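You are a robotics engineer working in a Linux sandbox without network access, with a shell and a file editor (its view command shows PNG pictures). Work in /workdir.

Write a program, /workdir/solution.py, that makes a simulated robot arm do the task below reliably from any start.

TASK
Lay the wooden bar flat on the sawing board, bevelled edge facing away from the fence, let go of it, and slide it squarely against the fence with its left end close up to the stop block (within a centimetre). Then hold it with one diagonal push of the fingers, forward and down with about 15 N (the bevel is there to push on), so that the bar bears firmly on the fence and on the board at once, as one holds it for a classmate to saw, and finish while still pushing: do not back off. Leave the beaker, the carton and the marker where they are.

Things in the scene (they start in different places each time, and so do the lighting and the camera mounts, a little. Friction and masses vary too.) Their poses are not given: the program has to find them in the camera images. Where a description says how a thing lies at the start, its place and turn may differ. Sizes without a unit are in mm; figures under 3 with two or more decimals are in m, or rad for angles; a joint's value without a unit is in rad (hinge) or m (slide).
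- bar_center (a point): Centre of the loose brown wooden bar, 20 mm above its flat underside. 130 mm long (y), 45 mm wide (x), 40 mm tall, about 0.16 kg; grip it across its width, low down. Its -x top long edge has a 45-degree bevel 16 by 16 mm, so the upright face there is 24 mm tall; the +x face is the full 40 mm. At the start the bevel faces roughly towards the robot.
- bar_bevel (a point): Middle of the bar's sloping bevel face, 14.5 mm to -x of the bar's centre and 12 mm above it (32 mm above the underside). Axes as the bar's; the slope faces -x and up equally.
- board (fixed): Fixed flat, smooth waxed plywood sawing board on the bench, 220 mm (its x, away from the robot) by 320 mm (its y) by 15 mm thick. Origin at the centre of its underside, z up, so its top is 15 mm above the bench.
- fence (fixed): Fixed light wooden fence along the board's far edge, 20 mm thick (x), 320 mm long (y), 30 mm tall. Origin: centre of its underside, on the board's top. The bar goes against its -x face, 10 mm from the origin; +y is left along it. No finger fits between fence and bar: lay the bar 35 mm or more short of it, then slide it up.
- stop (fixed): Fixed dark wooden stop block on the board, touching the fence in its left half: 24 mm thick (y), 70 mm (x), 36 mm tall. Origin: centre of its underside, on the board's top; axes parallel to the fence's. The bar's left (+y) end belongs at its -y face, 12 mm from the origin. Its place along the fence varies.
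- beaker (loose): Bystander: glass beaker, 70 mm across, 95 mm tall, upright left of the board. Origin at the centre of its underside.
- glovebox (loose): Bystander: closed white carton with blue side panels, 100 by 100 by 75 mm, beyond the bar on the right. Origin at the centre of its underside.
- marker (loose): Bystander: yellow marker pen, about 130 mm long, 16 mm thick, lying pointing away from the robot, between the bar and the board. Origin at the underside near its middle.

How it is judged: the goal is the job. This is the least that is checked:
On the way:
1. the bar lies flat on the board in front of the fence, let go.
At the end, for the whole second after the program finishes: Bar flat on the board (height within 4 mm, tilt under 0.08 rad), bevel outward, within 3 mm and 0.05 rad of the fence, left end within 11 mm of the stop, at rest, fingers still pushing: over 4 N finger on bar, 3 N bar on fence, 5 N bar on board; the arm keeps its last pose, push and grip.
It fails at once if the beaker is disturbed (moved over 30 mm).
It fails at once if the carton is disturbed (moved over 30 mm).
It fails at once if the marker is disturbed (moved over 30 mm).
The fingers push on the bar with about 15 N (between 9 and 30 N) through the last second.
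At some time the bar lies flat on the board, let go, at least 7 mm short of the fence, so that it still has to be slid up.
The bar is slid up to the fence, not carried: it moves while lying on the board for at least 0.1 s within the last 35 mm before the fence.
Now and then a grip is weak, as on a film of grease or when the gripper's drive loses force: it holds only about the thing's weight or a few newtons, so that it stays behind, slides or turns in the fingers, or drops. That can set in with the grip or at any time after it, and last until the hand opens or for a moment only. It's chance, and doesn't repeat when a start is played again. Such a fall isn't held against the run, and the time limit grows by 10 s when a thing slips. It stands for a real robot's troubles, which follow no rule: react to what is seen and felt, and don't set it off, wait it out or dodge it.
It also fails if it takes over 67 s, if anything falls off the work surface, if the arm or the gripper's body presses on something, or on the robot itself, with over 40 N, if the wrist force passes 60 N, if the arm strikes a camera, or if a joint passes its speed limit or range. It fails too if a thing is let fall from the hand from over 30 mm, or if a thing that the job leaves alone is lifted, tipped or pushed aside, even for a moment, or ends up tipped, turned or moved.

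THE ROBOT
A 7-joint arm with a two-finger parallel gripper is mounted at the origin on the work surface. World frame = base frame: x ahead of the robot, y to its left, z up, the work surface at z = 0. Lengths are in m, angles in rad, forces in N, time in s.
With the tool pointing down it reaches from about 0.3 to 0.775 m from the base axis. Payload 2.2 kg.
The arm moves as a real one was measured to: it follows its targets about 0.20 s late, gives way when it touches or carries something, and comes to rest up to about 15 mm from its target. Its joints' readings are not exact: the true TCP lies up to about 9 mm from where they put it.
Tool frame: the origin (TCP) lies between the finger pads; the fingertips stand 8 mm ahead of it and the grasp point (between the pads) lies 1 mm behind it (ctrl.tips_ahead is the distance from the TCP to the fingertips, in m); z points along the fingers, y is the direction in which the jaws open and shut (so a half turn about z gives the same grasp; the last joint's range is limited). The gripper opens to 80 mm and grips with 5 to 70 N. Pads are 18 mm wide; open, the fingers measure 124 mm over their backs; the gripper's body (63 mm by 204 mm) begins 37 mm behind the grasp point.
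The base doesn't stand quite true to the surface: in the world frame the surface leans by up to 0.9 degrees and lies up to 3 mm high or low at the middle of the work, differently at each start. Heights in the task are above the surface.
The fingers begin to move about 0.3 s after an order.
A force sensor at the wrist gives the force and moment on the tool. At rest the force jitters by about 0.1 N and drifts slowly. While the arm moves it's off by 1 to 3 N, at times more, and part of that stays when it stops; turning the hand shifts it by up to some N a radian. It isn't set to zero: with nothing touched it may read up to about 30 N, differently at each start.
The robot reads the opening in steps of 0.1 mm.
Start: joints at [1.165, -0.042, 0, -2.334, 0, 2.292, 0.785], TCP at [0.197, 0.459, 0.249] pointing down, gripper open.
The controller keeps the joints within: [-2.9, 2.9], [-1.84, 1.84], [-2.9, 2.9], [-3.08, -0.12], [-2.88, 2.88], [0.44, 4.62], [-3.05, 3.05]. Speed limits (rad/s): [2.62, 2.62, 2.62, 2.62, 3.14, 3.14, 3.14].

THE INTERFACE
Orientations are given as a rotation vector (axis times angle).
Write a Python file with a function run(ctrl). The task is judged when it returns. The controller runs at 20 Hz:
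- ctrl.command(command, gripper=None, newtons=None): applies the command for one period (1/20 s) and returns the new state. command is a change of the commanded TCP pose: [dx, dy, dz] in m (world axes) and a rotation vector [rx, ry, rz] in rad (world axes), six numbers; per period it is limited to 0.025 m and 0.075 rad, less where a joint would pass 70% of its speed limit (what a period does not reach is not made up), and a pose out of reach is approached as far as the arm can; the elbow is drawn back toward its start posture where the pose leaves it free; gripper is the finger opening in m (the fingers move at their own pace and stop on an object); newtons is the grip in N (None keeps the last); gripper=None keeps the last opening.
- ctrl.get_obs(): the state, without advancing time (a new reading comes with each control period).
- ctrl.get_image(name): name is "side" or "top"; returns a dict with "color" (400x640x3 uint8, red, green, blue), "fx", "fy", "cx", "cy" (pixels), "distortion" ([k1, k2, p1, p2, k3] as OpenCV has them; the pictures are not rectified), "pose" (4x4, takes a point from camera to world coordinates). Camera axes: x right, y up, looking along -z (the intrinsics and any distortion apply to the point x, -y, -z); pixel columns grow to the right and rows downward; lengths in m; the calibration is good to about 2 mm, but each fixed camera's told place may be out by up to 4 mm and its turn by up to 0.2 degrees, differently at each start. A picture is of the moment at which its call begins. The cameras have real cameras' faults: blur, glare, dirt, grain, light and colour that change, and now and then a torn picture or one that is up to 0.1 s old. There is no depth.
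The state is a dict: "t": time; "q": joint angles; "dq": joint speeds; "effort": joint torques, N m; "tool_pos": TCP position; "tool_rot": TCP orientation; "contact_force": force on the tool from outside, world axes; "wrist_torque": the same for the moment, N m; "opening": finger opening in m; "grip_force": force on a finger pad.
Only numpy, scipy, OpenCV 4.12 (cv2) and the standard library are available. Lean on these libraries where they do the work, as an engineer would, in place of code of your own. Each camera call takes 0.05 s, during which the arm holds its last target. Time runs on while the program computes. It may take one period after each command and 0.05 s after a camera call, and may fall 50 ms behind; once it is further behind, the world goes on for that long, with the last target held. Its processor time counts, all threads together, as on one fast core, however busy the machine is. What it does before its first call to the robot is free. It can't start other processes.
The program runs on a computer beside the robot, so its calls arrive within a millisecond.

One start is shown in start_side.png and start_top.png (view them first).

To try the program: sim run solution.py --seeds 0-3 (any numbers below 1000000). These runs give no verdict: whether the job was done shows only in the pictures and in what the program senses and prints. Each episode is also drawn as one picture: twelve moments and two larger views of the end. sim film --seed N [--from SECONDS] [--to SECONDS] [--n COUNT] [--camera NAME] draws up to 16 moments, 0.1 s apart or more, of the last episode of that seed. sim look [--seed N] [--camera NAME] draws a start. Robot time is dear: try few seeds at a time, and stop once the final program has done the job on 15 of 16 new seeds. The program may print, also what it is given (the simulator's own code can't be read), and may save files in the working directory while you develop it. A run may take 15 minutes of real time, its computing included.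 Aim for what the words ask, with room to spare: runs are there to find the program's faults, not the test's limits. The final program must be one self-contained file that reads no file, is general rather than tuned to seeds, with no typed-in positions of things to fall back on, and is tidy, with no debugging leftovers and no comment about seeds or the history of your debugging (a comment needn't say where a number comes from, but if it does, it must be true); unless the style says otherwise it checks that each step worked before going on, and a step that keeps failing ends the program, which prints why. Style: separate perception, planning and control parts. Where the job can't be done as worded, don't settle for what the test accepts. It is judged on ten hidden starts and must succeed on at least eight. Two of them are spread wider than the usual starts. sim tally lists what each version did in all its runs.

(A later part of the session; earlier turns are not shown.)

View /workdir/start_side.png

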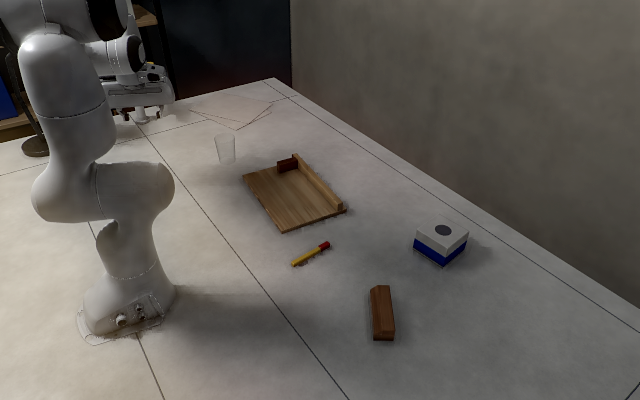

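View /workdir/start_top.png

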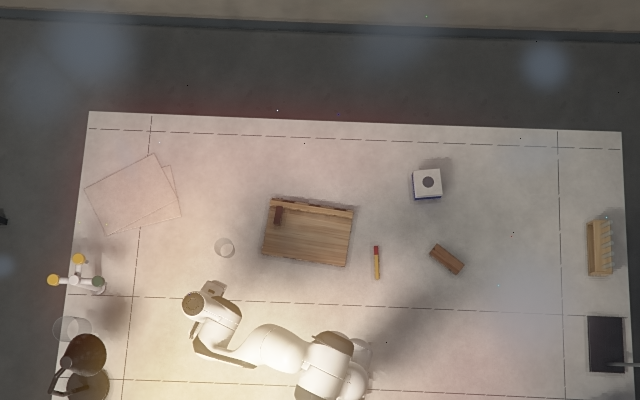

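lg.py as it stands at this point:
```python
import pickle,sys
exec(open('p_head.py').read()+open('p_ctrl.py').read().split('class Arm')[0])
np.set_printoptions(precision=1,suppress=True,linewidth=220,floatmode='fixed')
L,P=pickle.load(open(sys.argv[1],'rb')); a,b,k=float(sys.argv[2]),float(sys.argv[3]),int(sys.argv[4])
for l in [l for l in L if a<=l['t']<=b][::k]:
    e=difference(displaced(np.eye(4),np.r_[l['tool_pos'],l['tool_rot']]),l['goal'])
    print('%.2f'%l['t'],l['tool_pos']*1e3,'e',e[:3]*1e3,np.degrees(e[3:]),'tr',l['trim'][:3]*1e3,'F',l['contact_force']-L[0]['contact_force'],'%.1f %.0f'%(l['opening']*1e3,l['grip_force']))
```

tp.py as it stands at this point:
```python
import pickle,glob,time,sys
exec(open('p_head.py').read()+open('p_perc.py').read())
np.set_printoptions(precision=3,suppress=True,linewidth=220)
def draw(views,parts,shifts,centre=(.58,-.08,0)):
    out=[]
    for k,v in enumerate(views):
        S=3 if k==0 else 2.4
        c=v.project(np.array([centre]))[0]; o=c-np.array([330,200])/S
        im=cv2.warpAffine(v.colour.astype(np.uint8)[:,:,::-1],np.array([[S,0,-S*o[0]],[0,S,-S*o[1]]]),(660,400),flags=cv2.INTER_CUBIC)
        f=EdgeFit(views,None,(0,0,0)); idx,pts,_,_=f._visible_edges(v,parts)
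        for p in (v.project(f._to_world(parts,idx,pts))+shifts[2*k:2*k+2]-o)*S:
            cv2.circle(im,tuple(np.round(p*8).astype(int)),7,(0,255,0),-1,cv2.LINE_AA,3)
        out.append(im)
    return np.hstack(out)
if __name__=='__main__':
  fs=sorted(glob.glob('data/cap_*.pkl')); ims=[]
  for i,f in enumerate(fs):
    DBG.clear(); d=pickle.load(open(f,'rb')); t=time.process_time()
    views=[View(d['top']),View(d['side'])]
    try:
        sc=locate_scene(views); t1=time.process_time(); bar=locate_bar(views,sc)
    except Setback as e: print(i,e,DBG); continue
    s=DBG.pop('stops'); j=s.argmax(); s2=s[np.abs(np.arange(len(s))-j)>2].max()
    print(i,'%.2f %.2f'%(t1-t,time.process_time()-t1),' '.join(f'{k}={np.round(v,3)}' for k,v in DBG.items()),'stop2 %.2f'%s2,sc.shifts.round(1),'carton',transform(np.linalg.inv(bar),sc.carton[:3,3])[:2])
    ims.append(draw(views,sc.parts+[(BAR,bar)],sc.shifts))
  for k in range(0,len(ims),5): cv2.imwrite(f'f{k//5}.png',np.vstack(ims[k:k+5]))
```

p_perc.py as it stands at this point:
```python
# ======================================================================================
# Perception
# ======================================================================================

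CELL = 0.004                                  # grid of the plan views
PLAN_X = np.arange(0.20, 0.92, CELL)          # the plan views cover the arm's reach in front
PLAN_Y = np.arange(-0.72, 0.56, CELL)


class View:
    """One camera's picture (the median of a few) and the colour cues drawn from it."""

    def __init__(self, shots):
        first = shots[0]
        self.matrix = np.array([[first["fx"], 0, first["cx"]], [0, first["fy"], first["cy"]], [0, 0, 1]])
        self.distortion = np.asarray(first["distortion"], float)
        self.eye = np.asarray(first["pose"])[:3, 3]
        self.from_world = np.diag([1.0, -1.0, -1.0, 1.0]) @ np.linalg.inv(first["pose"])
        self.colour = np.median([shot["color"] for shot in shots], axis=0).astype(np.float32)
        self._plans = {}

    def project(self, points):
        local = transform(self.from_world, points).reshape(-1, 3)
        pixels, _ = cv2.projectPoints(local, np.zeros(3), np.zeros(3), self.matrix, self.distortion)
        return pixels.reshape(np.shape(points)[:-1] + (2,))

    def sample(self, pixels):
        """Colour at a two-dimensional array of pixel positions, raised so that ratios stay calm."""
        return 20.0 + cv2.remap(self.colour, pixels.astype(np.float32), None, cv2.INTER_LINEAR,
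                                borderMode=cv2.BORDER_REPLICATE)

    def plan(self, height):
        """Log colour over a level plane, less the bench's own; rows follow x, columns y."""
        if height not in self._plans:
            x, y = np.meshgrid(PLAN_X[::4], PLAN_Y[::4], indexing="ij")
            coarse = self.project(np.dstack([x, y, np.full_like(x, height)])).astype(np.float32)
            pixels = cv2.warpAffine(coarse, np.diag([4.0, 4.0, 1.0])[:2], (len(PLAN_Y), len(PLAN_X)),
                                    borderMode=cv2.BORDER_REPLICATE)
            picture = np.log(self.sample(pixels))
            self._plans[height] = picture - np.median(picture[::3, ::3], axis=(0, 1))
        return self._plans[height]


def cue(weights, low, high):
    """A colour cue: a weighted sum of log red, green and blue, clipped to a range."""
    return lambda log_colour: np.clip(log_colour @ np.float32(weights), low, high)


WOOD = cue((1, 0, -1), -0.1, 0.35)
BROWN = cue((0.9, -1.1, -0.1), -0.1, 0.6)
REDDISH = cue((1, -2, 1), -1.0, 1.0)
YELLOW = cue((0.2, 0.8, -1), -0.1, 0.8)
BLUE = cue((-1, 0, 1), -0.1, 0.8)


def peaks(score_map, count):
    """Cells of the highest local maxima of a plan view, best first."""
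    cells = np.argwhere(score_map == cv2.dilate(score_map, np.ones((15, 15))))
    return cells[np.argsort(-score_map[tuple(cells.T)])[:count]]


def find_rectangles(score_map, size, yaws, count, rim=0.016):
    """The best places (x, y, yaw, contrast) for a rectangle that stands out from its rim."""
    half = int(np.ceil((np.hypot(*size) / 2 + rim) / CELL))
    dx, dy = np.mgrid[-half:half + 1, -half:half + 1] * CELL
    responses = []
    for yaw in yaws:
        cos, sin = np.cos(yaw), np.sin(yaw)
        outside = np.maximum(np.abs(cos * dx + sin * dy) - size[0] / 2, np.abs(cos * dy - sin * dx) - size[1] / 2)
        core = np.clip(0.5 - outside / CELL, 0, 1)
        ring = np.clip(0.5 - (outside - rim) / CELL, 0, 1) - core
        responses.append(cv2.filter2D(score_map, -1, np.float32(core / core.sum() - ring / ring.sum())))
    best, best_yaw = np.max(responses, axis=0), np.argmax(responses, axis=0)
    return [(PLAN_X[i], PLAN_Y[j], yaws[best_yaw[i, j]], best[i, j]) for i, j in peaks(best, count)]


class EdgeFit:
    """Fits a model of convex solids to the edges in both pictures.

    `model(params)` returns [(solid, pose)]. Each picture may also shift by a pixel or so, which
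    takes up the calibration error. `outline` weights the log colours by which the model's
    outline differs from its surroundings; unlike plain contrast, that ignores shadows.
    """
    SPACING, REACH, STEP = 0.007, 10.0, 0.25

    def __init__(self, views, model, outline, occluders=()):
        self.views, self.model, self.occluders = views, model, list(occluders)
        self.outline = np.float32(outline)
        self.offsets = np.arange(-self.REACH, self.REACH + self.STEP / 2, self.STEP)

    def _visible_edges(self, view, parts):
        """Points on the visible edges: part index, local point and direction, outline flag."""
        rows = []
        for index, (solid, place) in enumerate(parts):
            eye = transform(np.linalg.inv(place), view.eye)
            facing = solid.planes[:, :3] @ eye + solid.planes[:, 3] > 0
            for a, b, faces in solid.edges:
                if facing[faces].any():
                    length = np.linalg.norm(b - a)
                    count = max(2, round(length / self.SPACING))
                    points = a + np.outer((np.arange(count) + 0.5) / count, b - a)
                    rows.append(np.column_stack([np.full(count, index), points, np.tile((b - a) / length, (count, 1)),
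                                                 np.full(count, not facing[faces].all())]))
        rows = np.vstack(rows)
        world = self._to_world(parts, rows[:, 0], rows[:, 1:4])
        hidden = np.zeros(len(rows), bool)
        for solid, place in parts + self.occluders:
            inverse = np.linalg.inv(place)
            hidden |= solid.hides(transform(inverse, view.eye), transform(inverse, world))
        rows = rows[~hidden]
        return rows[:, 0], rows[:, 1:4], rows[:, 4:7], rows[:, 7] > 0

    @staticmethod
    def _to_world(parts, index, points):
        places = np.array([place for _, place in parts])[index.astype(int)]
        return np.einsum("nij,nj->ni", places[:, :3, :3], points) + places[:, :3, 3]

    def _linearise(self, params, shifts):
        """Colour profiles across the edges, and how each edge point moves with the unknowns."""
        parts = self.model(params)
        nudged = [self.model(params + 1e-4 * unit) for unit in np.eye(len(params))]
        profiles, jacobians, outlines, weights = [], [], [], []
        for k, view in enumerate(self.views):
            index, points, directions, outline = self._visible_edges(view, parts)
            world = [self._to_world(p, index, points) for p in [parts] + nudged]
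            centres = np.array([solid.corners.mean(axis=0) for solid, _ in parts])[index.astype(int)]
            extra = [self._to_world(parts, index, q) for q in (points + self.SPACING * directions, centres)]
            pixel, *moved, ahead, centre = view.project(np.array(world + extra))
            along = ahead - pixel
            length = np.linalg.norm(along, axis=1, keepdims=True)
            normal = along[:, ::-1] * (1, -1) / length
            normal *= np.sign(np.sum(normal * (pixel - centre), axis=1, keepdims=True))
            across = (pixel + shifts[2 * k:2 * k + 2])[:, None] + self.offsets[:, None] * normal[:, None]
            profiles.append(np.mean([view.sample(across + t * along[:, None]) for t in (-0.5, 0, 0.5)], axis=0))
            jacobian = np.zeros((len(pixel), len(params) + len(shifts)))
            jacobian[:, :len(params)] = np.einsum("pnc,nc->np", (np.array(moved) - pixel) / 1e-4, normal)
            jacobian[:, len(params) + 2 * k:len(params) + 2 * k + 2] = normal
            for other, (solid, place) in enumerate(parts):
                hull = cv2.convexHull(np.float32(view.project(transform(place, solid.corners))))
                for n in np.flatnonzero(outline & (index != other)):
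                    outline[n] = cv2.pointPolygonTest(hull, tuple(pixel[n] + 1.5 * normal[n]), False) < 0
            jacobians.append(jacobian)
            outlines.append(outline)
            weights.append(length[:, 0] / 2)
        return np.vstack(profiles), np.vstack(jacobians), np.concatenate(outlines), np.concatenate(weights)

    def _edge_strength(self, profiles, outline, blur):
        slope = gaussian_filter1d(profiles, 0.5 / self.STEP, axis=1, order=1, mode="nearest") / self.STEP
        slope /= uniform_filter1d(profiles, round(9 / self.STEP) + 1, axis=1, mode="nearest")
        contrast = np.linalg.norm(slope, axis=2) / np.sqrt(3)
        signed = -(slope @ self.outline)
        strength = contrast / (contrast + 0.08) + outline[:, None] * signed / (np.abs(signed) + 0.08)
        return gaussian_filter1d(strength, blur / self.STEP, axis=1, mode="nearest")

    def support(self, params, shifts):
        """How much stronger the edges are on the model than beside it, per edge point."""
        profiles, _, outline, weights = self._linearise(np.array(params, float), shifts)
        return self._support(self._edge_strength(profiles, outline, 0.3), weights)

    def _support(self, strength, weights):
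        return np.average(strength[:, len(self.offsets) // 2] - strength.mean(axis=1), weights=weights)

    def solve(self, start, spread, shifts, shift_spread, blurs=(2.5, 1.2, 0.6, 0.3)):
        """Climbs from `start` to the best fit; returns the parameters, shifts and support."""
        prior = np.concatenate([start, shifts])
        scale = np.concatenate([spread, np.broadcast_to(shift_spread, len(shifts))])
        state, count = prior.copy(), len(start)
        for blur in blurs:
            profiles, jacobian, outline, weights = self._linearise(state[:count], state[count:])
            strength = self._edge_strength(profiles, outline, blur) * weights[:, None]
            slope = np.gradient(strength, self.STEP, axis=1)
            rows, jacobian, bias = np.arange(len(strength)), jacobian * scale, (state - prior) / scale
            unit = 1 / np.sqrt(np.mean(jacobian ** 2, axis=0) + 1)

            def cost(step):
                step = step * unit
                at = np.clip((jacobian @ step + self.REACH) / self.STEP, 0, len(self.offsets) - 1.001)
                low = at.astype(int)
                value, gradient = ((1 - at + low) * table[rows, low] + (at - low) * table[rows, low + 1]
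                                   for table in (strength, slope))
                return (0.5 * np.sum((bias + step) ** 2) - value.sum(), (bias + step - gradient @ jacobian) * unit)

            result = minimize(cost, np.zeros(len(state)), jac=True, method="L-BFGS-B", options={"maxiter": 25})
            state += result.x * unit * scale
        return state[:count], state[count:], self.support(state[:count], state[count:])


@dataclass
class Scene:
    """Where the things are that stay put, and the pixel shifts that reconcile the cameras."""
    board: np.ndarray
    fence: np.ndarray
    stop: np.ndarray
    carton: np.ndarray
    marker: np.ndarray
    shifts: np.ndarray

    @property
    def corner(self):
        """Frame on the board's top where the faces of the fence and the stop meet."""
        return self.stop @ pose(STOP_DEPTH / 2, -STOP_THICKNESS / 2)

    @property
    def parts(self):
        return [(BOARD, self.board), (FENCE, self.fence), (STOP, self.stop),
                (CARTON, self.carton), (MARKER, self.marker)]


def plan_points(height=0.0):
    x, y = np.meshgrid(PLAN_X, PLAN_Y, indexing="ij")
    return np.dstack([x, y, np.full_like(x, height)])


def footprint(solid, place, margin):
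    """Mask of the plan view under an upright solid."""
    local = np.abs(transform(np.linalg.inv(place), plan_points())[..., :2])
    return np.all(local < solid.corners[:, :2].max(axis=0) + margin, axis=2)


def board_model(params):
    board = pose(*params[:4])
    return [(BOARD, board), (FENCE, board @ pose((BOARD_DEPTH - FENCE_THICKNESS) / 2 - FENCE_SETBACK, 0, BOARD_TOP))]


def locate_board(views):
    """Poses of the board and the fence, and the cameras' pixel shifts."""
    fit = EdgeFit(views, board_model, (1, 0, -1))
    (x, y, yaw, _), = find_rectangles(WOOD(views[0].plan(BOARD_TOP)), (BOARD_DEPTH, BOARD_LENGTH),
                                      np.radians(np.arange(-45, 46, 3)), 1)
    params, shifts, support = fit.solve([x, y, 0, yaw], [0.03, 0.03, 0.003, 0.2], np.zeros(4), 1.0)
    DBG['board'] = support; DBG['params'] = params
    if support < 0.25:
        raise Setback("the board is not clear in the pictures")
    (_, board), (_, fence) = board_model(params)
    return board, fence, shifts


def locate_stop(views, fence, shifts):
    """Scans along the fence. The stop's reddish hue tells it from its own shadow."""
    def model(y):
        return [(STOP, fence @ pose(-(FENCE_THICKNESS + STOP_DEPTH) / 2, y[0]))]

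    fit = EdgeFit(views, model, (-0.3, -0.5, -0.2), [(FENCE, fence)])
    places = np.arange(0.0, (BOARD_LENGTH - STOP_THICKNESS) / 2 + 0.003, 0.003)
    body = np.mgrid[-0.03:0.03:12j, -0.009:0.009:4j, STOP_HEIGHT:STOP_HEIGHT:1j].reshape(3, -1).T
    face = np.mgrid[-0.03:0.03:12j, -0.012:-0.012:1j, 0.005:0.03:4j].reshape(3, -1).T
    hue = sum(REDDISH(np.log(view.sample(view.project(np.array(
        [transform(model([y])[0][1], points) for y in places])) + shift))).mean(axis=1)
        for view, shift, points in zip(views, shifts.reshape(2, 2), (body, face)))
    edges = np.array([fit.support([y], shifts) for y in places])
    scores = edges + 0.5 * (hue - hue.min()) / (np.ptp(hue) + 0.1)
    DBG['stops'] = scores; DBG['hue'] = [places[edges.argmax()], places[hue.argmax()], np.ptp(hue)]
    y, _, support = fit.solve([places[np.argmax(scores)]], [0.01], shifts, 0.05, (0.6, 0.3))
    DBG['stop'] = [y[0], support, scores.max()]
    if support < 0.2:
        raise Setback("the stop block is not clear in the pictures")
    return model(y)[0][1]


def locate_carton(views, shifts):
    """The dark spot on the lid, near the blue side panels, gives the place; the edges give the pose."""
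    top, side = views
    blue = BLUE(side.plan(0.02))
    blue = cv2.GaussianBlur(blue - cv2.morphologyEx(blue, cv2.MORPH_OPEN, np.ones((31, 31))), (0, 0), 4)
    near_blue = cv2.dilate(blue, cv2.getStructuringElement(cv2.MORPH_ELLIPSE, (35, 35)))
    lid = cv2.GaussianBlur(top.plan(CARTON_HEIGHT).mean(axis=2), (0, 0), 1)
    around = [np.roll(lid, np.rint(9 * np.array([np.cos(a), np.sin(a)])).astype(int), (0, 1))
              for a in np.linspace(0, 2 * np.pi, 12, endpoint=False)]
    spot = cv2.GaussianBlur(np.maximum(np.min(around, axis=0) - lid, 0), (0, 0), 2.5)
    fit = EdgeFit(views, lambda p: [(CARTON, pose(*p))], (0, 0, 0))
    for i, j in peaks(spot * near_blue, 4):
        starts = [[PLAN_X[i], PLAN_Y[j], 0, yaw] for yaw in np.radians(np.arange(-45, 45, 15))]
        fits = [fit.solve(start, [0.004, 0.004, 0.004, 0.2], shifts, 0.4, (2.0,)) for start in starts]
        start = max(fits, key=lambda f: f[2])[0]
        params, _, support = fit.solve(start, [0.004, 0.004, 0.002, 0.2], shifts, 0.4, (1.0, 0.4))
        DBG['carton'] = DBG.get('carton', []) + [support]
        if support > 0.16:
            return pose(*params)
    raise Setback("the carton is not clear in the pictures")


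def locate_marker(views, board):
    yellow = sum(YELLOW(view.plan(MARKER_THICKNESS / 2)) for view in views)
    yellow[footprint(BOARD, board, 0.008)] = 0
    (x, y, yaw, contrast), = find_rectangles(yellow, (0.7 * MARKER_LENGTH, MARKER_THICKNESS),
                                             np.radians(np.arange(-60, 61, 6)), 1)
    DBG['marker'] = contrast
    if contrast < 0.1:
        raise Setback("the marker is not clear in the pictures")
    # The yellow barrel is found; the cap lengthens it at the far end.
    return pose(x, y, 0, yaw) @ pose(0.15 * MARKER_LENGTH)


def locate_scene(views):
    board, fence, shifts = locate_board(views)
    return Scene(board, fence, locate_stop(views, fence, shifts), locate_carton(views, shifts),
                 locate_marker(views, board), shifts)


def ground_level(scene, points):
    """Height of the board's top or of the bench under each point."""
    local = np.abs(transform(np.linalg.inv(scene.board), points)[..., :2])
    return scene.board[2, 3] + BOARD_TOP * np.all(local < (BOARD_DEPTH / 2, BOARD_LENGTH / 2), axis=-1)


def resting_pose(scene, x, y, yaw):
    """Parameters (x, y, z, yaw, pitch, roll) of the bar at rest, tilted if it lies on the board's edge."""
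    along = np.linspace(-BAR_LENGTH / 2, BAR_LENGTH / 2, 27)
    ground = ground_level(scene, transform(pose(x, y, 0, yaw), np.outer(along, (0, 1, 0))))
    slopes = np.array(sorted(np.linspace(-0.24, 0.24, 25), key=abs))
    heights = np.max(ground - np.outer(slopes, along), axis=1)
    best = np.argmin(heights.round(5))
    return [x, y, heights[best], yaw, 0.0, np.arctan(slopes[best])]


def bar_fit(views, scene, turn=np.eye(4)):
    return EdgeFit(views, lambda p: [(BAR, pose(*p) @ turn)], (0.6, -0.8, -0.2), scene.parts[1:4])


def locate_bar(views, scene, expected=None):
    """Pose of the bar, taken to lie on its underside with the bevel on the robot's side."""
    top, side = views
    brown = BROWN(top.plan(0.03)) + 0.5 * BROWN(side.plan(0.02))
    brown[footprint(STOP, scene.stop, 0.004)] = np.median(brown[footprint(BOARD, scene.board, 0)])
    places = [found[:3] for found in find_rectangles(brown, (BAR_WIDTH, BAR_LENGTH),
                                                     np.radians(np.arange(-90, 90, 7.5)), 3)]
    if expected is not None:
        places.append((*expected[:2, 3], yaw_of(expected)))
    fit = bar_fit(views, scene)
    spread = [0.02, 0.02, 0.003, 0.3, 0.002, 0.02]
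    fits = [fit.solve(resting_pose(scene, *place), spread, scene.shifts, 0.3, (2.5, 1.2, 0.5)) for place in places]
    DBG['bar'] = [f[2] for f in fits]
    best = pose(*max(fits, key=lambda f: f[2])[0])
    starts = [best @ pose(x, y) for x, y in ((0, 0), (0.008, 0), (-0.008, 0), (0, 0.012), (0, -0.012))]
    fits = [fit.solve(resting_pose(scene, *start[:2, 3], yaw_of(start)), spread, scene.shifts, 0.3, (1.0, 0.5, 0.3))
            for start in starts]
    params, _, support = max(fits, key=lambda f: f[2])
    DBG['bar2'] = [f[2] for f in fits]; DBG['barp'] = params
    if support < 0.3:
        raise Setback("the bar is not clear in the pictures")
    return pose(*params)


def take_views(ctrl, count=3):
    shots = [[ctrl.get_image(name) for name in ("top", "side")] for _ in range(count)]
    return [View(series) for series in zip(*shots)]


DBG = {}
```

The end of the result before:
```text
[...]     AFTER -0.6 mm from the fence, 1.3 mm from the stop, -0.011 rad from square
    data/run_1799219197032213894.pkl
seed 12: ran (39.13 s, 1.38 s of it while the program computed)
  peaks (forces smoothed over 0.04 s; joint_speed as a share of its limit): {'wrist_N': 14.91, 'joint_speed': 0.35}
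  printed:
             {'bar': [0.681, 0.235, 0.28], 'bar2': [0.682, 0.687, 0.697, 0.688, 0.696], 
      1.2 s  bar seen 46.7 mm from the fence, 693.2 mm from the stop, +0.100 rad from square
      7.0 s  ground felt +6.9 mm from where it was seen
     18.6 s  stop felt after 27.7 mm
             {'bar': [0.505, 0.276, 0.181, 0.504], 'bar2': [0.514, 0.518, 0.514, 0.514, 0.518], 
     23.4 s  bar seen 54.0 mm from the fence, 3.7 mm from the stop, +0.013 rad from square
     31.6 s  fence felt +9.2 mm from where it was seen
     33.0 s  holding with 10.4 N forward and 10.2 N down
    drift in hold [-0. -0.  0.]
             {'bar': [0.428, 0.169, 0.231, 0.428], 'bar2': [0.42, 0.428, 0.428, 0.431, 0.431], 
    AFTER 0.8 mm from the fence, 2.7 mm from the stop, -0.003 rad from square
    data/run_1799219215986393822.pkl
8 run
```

```bash
cd /workdir; cat > tb.py <<'E'
from tp import *
exec(open('p_plan.py').read())
def groups(f):
    L,P=pickle.load(open(f,'rb')); G=[]; last=-9
    for t,n,im in P:
        if t-last>.2: G.append({'t':t,'top':[],'side':[]})
        G[-1][n].append(im); last=t
    return [(g['t'],[View(g['top']),View(g['side'])]) for g in G]
if __name__=='__main__':
  ims=[]
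  for a in sys.argv[1:]:
    f,*ks=a.split(':'); G=groups(glob.glob('data/run_*%s.pkl'%f)[0]); sc=locate_scene(G[0][1])
    for k in ks:
        t,v=G[int(k)]; e=lay_pose(sc,.003)@pose(-.005)
        try: b=locate_bar(v,sc,e)
        except Setback: b=pose(*DBG['barp'])
        print(f,t,np.round(DBG['bar'],2),np.round(DBG['bar2'],2),np.round(seat_errors(sc,b),4))
        ims.append(draw(v,[(BAR,b)],sc.shifts,b[:3,3]))
  cv2.imwrite('z.png',np.vstack(ims))
E
sed -i 's/S=3 if k==0 else 2.4/S=4.5 if k==0 else 4/' tp.py
python3 tb.py 569051:1 721405:1 473129:1 473129:2 142040:1
```

View /workdir/z.png

```text
569051 20.4167 [0.28 0.32 0.15 0.2 ] [0.32 0.31 0.31 0.31 0.32] [-0.025 -0.027  0.003  0.012]
721405 20.5917 [0.27 0.18 0.19 0.32] [0.32 0.32 0.32 0.32 0.32] [ 0.049  0.004 -0.016  0.019]
473129 19.875 [0.3  0.26 0.11 0.3 ] [0.3 0.3 0.3 0.3 0.3] [0.046 0.003 0.002 0.007]
473129 31.1333 [0.25 0.18 0.19 0.14] [0.25 0.25 0.25 0.25 0.25] [ 0.308  0.109 -1.6    0.002]
142040 22.6 [0.19 0.23 0.32 0.48] [0.48 0.49 0.48 0.49 0.48] [0.053 0.007 0.012 0.017]
```

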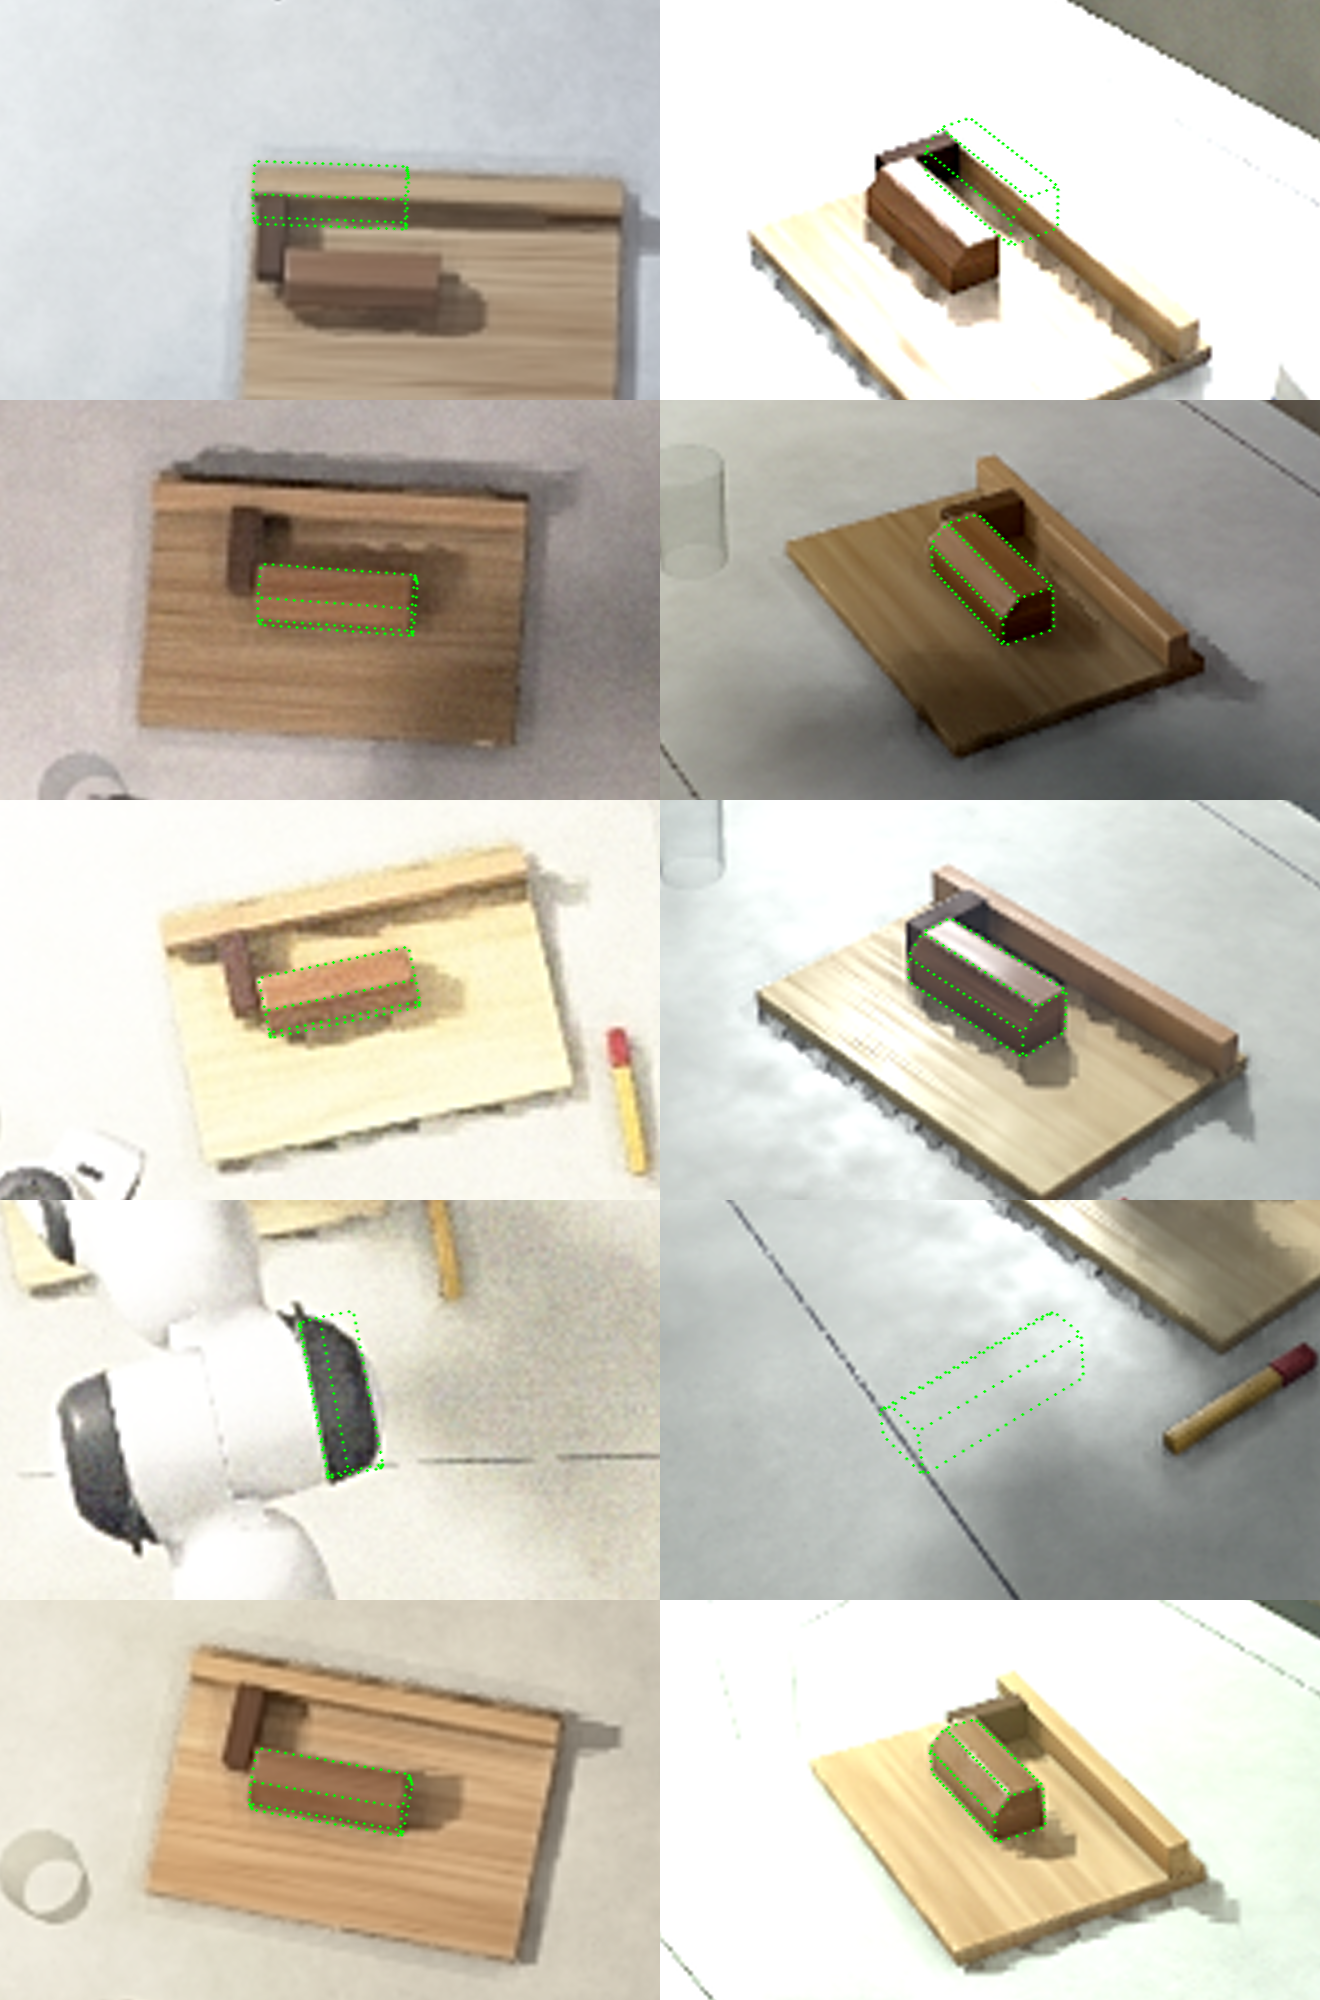

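```bash
cd /workdir; python3 lg.py data/run_*569051.pkl 56 60 2 | cut -c1-130; cat > gl.py <<'E'
import pickle,glob,numpy as np,sys
np.set_printoptions(precision=2,suppress=True)
for f in sorted(glob.glob('data/run_*'))[-int(sys.argv[1]):]:
    L,_=pickle.load(open(f,'rb'))
    g=np.array([(l['grip_force'],l['opening']*1e3) for l in L]); m=np.flatnonzero((g[:,1]<46)&(g[:,1]>30))
    k=[i for i in range(12,len(L)) if 7<g[i,0]<12 and g[i,1]>55]
    print(f[-10:],len(m),np.percentile(g[m,0],[3,10,50]) if len(m) else '',np.ptp(g[m,1][3:-3]).round(1) if len(m)>8 else '', (L[k[-5]]['contact_force']-L[k[0]-30]['contact_force'],L[k[-5]]['wrist_torque']-L[k[0]-30]['wrist_torque']) if len(k)>5 else '')
E
python3 gl.py 12
```

```text
56.01 [691.9 109.0  58.4] e [ 3.5 -0.2 13.9] [ 0.2 -0.5 -0.1] tr [ 4.1 -0.6  3.2] F [-0.5 -1.1  5.9] 59.9 2
56.11 [692.0 109.0  58.4] e [ 3.5 -0.2 -0.5] [ 0.2 -0.5 -0.1] tr [ 3.6 -0.6  3.2] F [-0.3 -1.1  6.7] 59.9 3
56.21 [692.3 109.0  59.3] e [ 3.8 -0.2  1.1] [ 0.1 -0.6  0.1] tr [ 3.0 -0.6  3.2] F [ 0.6 -0.2  0.4] 59.9 0
56.31 [692.5 109.2  60.1] e [ 8.0 -0.3  3.9] [ 0.0 -0.6  0.2] tr [ 2.4 -0.6  3.2] F [ 1.5 -0.6  0.0] 59.9 0
56.41 [692.1 109.7  60.2] e [11.6 -0.2  5.9] [ 0.1 -0.6  0.0] tr [ 1.8 -0.6  3.2] F [ 1.1 -0.6  0.2] 59.9 0
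56.51 [691.3 110.0  60.3] e [14.8 -0.3  8.0] [ 0.1 -0.6 -0.4] tr [ 1.1 -0.7  3.2] F [ 4.4 -0.4 -0.6] 59.9 2
56.61 [690.9 110.0  60.2] e [18.4 -0.6  9.9] [ 0.2 -1.0 -0.7] tr [ 0.3 -0.7  3.2] F [ 6.5 -0.7  0.4] 59.9 3
56.71 [690.5 110.0  60.1] e [21.9 -1.0 11.8] [ 0.2 -1.4 -1.0] tr [-0.5 -0.7  3.2] F [ 8.8 -0.8  0.5] 59.9 4
56.81 [690.1 110.1  60.1] e [25.5 -1.3 13.6] [ 0.3 -2.0 -1.2] tr [-1.3 -0.7  3.2] F [11.5 -0.8  0.7] 59.9 5
56.91 [689.8 110.1  60.0] e [29.2 -1.6 15.4] [ 0.4 -2.5 -1.3] tr [-2.1 -0.7  3.2] F [13.9 -0.9  1.2] 60.1 6
57.01 [689.6 110.2  60.0] e [33.0 -1.9 17.2] [ 0.4 -3.1 -1.3] tr [-2.9 -0.6  3.2] F [16.6 -0.5  1.0] 60.1 8
57.11 [689.4 110.3  60.0] e [36.7 -2.2 19.0] [ 0.5 -3.7 -1.3] tr [-3.7 -0.6  3.2] F [18.9 -0.5  0.5] 60.1 9
57.21 [689.1 110.4  59.9] e [40.4 -2.6 20.8] [ 0.6 -4.2 -1.4] tr [-4.5 -0.6  3.2] F [21.0 -0.7  1.1] 60.1 10
57.31 [688.8 110.4  59.9] e [44.1 -2.9 22.4] [ 0.7 -4.7 -1.5] tr [-5.3 -0.5  3.2] F [23.2 -1.0  1.1] 60.1 11
57.41 [688.5 110.5  59.8] e [47.8 -3.2 24.1] [ 0.7 -5.2 -1.7] tr [-6.1 -0.5  3.2] F [25.7 -0.9  1.1] 60.1 13
57.51 [688.2 110.5  59.7] e [51.4 -3.5 25.7] [ 0.8 -5.7 -1.8] tr [-6.9 -0.4  3.2] F [28.0 -0.8  1.6] 60.1 14
57.61 [687.9 110.6  59.7] e [55.1 -3.8 27.1] [ 0.9 -6.2 -1.9] tr [-7.7 -0.4  3.2] F [30.4 -0.8  1.5] 60.1 15
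57.71 [687.6 110.7  59.6] e [58.9 -4.1 28.6] [ 1.0 -6.7 -2.0] tr [-8.5 -0.3  3.2] F [32.6 -0.9  1.7] 60.1 16
57.81 [687.4 110.7  59.6] e [62.6 -4.4 30.0] [ 1.0 -7.2 -2.1] tr [-9.3 -0.3  3.2] F [35.0 -1.0  1.3] 60.1 17
57.91 [687.1 110.8  59.5] e [66.3 -4.8 31.6] [ 1.1 -7.6 -2.2] tr [-10.1  -0.2   3.2] F [37.5 -1.1  1.3] 60.1 18
58.01 [686.9 110.8  59.4] e [70.0 -5.1 33.3] [ 1.2 -8.1 -2.3] tr [-10.9  -0.2   3.2] F [39.9 -1.1  1.4] 60.1 20
58.11 [686.6 110.9  59.4] e [73.8 -5.4 34.8] [ 1.2 -8.5 -2.4] tr [-11.7  -0.1   3.2] F [42.0 -1.4  1.8] 60.1 21
58.21 [686.3 111.0  59.3] e [77.5 -5.7 36.1] [ 1.3 -9.0 -2.5] tr [-12.5  -0.0   3.2] F [43.8 -1.4  1.4] 60.1 22
58.31 [686.0 111.0  59.2] e [81.2 -6.0 37.6] [ 1.4 -9.4 -2.7] tr [-13.3   0.0   3.2] F [46.1 -1.3  1.4] 60.1 23
58.41 [685.7 111.1  59.1] e [84.8 -6.3 39.2] [ 1.5 -9.8 -2.9] tr [-14.1   0.1   3.2] F [48.8 -1.1  1.2] 60.1 24
58.51 [685.4 111.1  59.0] e [86.5 -6.5 40.6] [  1.6 -10.2  -3.1] tr [-14.9   0.1   3.2] F [51.1 -1.2  1.2] 60.1 25
58.61 [685.1 111.2  58.9] e [86.2 -6.4 42.1] [  1.7 -10.6  -3.4] tr [-15.7   0.2   3.2] F [52.5 -1.4  2.4] 60.1 26
58.71 [684.9 111.2  58.8] e [86.0 -6.5 43.1] [  1.7 -10.6  -3.6] tr [-16.5   0.2   3.2] F [52.9 -1.6  3.5] 60.1 26
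58.81 [684.8 111.2  58.7] e [85.9 -6.5 -1.0] [  1.7 -10.6  -3.6] tr [-17.3   0.3   3.2] F [53.0 -1.4  4.4] 60.1 26
58.91 [685.1 111.2  59.7] e [86.2 -6.4 -6.8] [  1.7 -10.6  -3.5] tr [-18.1   0.4   3.2] F [ 59.4  -0.3 -14.4] 60.1 27
59.01 [663.5 112.1  64.5] e [-18.3   1.1   0.5] [ 0.8 -6.3 -2.2] tr [-18.5   0.4   3.2] F [ 2.4 -2.3  0.9] 60.1 0
59.11 [627.0 118.6  69.0] e [-14.5   3.5   3.3] [ 0.1 -1.1 -0.6] tr [-18.5   0.4   3.2] F [-2.0  0.1  0.1] 59.9 0
59.21 [618.8 122.2  76.7] e [-22.7   7.1  11.0] [-0.0  0.5  0.1] tr [-18.5   0.4   3.2] F [1.1 1.3 1.3] 59.9 0
59.31 [619.7 121.2  79.9] e [-21.8   6.1  14.3] [-0.1  0.8  0.4] tr [-18.5   0.4   3.2] F [ 1.8 -0.3  0.0] 59.9 0
59.41 [619.7 119.2  79.9] e [-21.8   4.1  14.3] [-0.1  1.0  0.5] tr [-18.5   0.4   3.2] F [ 0.9 -0.8  0.2] 59.9 0
59.51 [619.7 117.9  79.8] e [-21.8   2.8  14.2] [-0.1  1.1  0.5] tr [-18.5   0.4   3.2] F [ 0.9 -0.7  0.4] 59.9 0
59.61 [619.6 117.7  79.8] e [-21.9   2.6  14.2] [-0.1  1.1  0.5] tr [-18.5   0.4   3.2] F [ 1.0 -0.1  0.4] 59.9 0
59.71 [619.6 117.7  79.8] e [-21.9   2.6  14.1] [-0.1  1.1  0.5] tr [-18.5   0.4   3.2] F [ 1.0 -0.3  0.4] 59.9 0
59.81 [619.6 117.7  79.8] e [-21.9   2.6  14.1] [-0.1  1.1  0.5] tr [-18.5   0.4   3.2] F [ 0.8 -0.1  0.3] 59.9 0
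59.91 [619.6 117.7  79.8] e [-21.9   2.6  14.1] [-0.1  1.1  0.5] tr [-18.5   0.4   3.2] F [ 0.8 -0.1  0.4] 59.9 0
865064.pkl 201 [44.9  44.9  44.91] 0.0 (array([-10.89,   0.05,  10.41]), array([0.14, 2.33, 0.05]))
720017.pkl 207 [44.93 44.93 44.93] 0.0 (array([-11.57,   1.09,  10.72]), array([0.28, 2.39, 0.04]))
911156.pkl 160 [44.68 44.68 44.68] 0.0 (array([-10.95,  -0.73,  11.16]), array([-0.16,  2.37, -0.16]))
663614.pkl 200 [44.99 44.99 44.99] 0.0 (array([-10.76,  -0.64,  11.27]), array([-0.14,  2.41, -0.14]))
721405.pkl 200 [44.94 44.95 44.95] 0.0 (array([-11.22,  -0.72,  10.14]), array([-0.26,  2.41, -0.13]))
238245.pkl 207 [44.92 44.92 44.92] 0.0 (array([-10.88,  -1.89,  10.4 ]), array([-0.55,  2.34, -0.12]))
142040.pkl 343 [44.85 44.85 44.88] 0.0 (array([-10.96,  -2.  ,   9.95]), array([-0.1 ,  2.36, -0.11]))
569051.pkl 326 [44.85 44.85 44.93] 0.1 (array([20.43, -0.79, -1.12]), array([-0.25, -4.3 , -0.88]))
473129.pkl 172 [44.99 44.99 44.99] 0.0 (array([-10.26,  -1.26,   9.31]), array([-0.49,  2.21, -0.15]))
584299.pkl 192 [44.98 44.98 44.98] 0.0 (array([-10.77,  -0.06,  10.03]), array([0.02, 2.23, 0.01]))
213894.pkl 180 [44.93 44.93 44.93] 0.0 (array([-12.21,   0.66,  10.8 ]), array([ 0.22,  2.4 , -0.1 ]))
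393822.pkl 231 [44.85 44.85 44.86] 0.0 (array([-9.62, -1.27,  9.28]), array([-0.16,  2.15, -0.13]))
```

```bash
cd /workdir; python3 - <<'E'
s=open('p_perc.py').read()
s=s.replace('''    def support(self, params, shifts):
        """How much stronger the edges are on the model than beside it, per edge point."""
        profiles, _, outline, weights = self._linearise(np.array(params, float), shifts)
        return self._support(self._edge_strength(profiles, outline, 0.3), weights)

    def _support(self, strength, weights):
        return np.average(strength[:, len(self.offsets) // 2] - strength.mean(axis=1), weights=weights)
''','''    def support(self, params, shifts):
        """How much stronger the edges are on the model than beside it, per edge point."""
        profiles, _, outline, weights = self._linearise(np.array(params, float), shifts)
        strength = self._edge_strength(profiles, outline, 0.3)
        return np.average(strength[:, len(self.offsets) // 2] - strength.mean(axis=1), weights=weights)

    def scan(self, start, changes, shifts):
        """The best of many small changes (rows) to the parameters."""
        profiles, jacobian, outline, weights = self._linearise(np.array(start, float), shifts)
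        strength = self._edge_strength(profiles, outline, 0.6)
        at = np.rint((changes @ jacobian[:, :len(start)].T + self.REACH) / self.STEP).astype(int)
        scores = strength[np.arange(len(strength)), np.clip(at, 0, len(self.offsets) - 1)] @ weights
        return start + changes[np.argmax(scores)]
''')
a=s.index("def bar_fit"); b=s.index("def take_views")
s=s[:a]+'''def fit_bar(views, scene, place, turn=np.eye(4)):
    """Fits the bar near a place (x, y, yaw); returns its pose and the support for it."""
    fit = EdgeFit(views, lambda p: [(BAR, pose(*p) @ turn)], BAR_HUE, scene.parts[1:4])
    steps = np.linspace(-0.018, 0.018, 13)
    changes = np.array([(x, y, 0, yaw, 0, 0) for x, y, yaw in product(steps, steps, np.linspace(-0.12, 0.12, 7))])
    x, y, _, yaw, _, _ = fit.scan(resting_pose(scene, *place), changes, scene.shifts)
    params, _, support = fit.solve(resting_pose(scene, x, y, yaw), [0.02, 0.02, 0.003, 0.3, 0.002, 0.01],
                                   scene.shifts, 0.3, (0.8, 0.3))
    return pose(*params), support


def locate_bar(views, scene, expected=None):
    """Pose of the bar, taken to lie on its underside with the bevel on the robot's side."""
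    top, side = views
    brown = BROWN(top.plan(0.03)) + 0.5 * BROWN(side.plan(0.02))
    brown[footprint(STOP, scene.stop, 0.004)] = np.median(brown[footprint(BOARD, scene.board, 0)])
    places = [found[:3] for found in find_rectangles(brown, (BAR_WIDTH, BAR_LENGTH),
                                                     np.radians(np.arange(-90, 90, 7.5)), 5)]
    if expected is not None:
        places.append((*expected[:2, 3], yaw_of(expected)))
    fits = [fit_bar(views, scene, place) for place in places]
    fits = [(bar, support) for bar, support in fits
            if min(gap(*part, transform(bar, BAR_OUTLINE)) for part in scene.parts[1:4]) > -0.012] or fits[:0]
    DBG['bar'] = [(f[1], *f[0][:2, 3]) for f in fits]
    bar, support = max(fits, key=lambda f: f[1], default=(None, 0))
    if support > 0.2:
        bar, support = fit_bar(views, scene, (*bar[:2, 3], yaw_of(bar)))
    DBG['bar2'] = support; DBG['barp'] = bar
    if support < 0.27:
        raise Setback("the bar is not clear in the pictures")
    return bar


'''+s[b:]
s=s.replace('''REDDISH =''','''BAR_HUE = (1.3, -1.7, 0.2)
REDDISH =''')
open('p_perc.py','w').write(s)
E
cat > tb2.py <<'E'
from tb import *
import os
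if not os.path.exists('data/cache.pk'): C={}
else: C=pickle.load(open('data/cache.pk','rb'))
D=[]
for f in sorted(glob.glob('data/run_*')):
    G=groups(f)
    if f not in C: C[f]=locate_scene(G[0][1]).__dict__
    D.append((f,G,Scene(**C[f])))
pickle.dump(C,open('data/cache.pk','wb'))
for hue in eval(sys.argv[1]):
  BAR_HUE=hue; print(hue); M=[]
  for f,G,sc in D:
    out=[]
    for k,(t,v) in enumerate(G):
        if k==len(G)-2: continue
        e=None if k==0 else lay_pose(sc,.003)@pose(-.005+(.05 if k==len(G)-1 else 0))
        try: b=locate_bar(v,sc,e)
        except Setback: b=DBG['barp']
        false=max([s for s,x,y in DBG['bar'] if np.hypot(x-b[0,3],y-b[1,3])>.005],default=0)
        se=seat_errors(sc,b); M.append((DBG['bar2'],false))
        out.append('%.2f/%.2f (%5.1f %5.1f)'%(DBG['bar2'],false,se[0]*1e3,se[1]*1e3))
    if len(sys.argv)>2: print(f[-10:],' | '.join(out))
  M=np.array(M); print('min true',np.sort(M[:,0])[:4],'max false',np.sort(M[:,1])[-4:],'margin',np.sort(M[:,0]-M[:,1])[:4])
E
sed -i 's/^exec(open(.p_plan.py.).read())$/exec(open("p_plan.py").read())/; s/^from tp import \*/exec(open("tp.py").read().split("if __name__")[0])/' tb.py
sed -i 's/^from tb import \*/exec(open("tb.py").read().rsplit("if __name__==",1)[0])/' tb2.py
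OMP_NUM_THREADS=1 python3 tb2.py "[(1.3,-1.7,.2)]" v & OMP_NUM_THREADS=1 python3 -c "import time;time.sleep(25)"; for h in "(.6,-.8,-.2),(1,-1.4,.3)" "(1.5,-2.5,.9),(2,-2.5,.2)" "(1.5,-1.5,-.1),(1,-1.8,.4)"; do OMP_NUM_THREADS=1 python3 tb2.py "[$h]" > "o_$h.txt" & done; wait; cat o_*.txt; rm o_*.txt
```

```text
(1.3, -1.7, 0.2)
865064.pkl 0.67/0.22 ( 30.7 380.2) | 0.71/0.24 ( 61.2 387.3) | 0.51/0.22 ( 45.6   2.3) | 0.51/0.31 ( -0.6   1.8)
720017.pkl 0.63/0.22 (  5.8 429.6) | 0.67/0.25 ( 60.6 414.7) | 0.43/0.23 ( 49.4   3.3) | 0.42/0.22 ( -2.0   2.6)
911156.pkl 0.62/0.17 (290.0 315.2) | 0.55/0.17 ( 49.8   2.3) | 0.53/0.34 (  0.3   2.5)
663614.pkl 0.63/0.25 ( 60.5 515.5) | 0.48/0.31 ( 55.3   3.7) | 0.36/0.21 ( -2.1   1.6)
721405.pkl 0.64/0.25 (145.6 442.3) | 0.35/0.26 ( 48.8   2.1) | 0.41/0.24 ( -2.1   1.8)
238245.pkl 0.63/0.20 (320.4 462.5) | 0.45/0.26 ( 49.2   2.4) | 0.43/0.32 ( -1.2   2.7)
142040.pkl 0.69/0.21 ( 10.6 611.9) | 0.48/0.30 ( 53.2   4.8) | 0.47/0.29 ( 53.1   3.9) | 0.43/0.31 ( -1.1  -2.2)
569051.pkl 0.64/0.28 (179.8 414.1) | 0.34/0.29 ( 50.6   4.8) | 0.37/0.29 (107.0   8.0) | 0.38/0.29 (106.9   8.0) | 0.34/0.28 ( 50.9   5.7) | 0.29/0.27 (-24.9  67.2)
473129.pkl 0.64/0.23 (155.3 415.4) | 0.34/0.23 ( 45.8   2.2) | 0.32/0.19 (  1.0   4.2)
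584299.pkl 0.71/0.18 ( 91.8 489.9) | 0.51/0.19 ( 52.6   3.4) | 0.41/0.28 ( -0.7   4.0)
213894.pkl 0.65/0.19 ( 56.5 405.0) | 0.51/0.19 ( 52.9   3.4) | 0.50/0.40 ( -0.5  -0.3)
393822.pkl 0.70/0.27 ( 46.5 693.0) | 0.53/0.23 ( 53.9   4.0) | 0.44/0.20 (  0.9   2.1)
min true [0.294 0.316 0.336 0.338] max false [0.312 0.316 0.34  0.403] margin [0.02  0.05  0.06  0.077]
(0.6, -0.8, -0.2)
min true [0.291 0.3   0.31  0.319] max false [0.334 0.346 0.357 0.415] margin [0.011 0.024 0.033 0.038]
(1, -1.4, 0.3)
min true [0.263 0.291 0.321 0.327] max false [0.279 0.283 0.32  0.369] margin [0.019 0.071 0.074 0.085]
(1.5, -1.5, -0.1)
min true [0.296 0.314 0.353 0.357] max false [0.312 0.319 0.336 0.388] margin [0.012 0.064 0.07  0.078]
(1, -1.8, 0.4)
min true [0.309 0.311 0.313 0.315] max false [0.333 0.334 0.378 0.428] margin [0.025 0.026 0.037 0.06 ]
(1.5, -2.5, 0.9)
min true [0.245 0.321 0.325 0.331] max false [0.285 0.286 0.332 0.389] margin [0.013 0.083 0.096 0.1  ]
(2, -2.5, 0.2)
min true [0.321 0.348 0.352 0.353] max false [0.338 0.351 0.369 0.433] margin [0.02  0.041 0.053 0.074]
```

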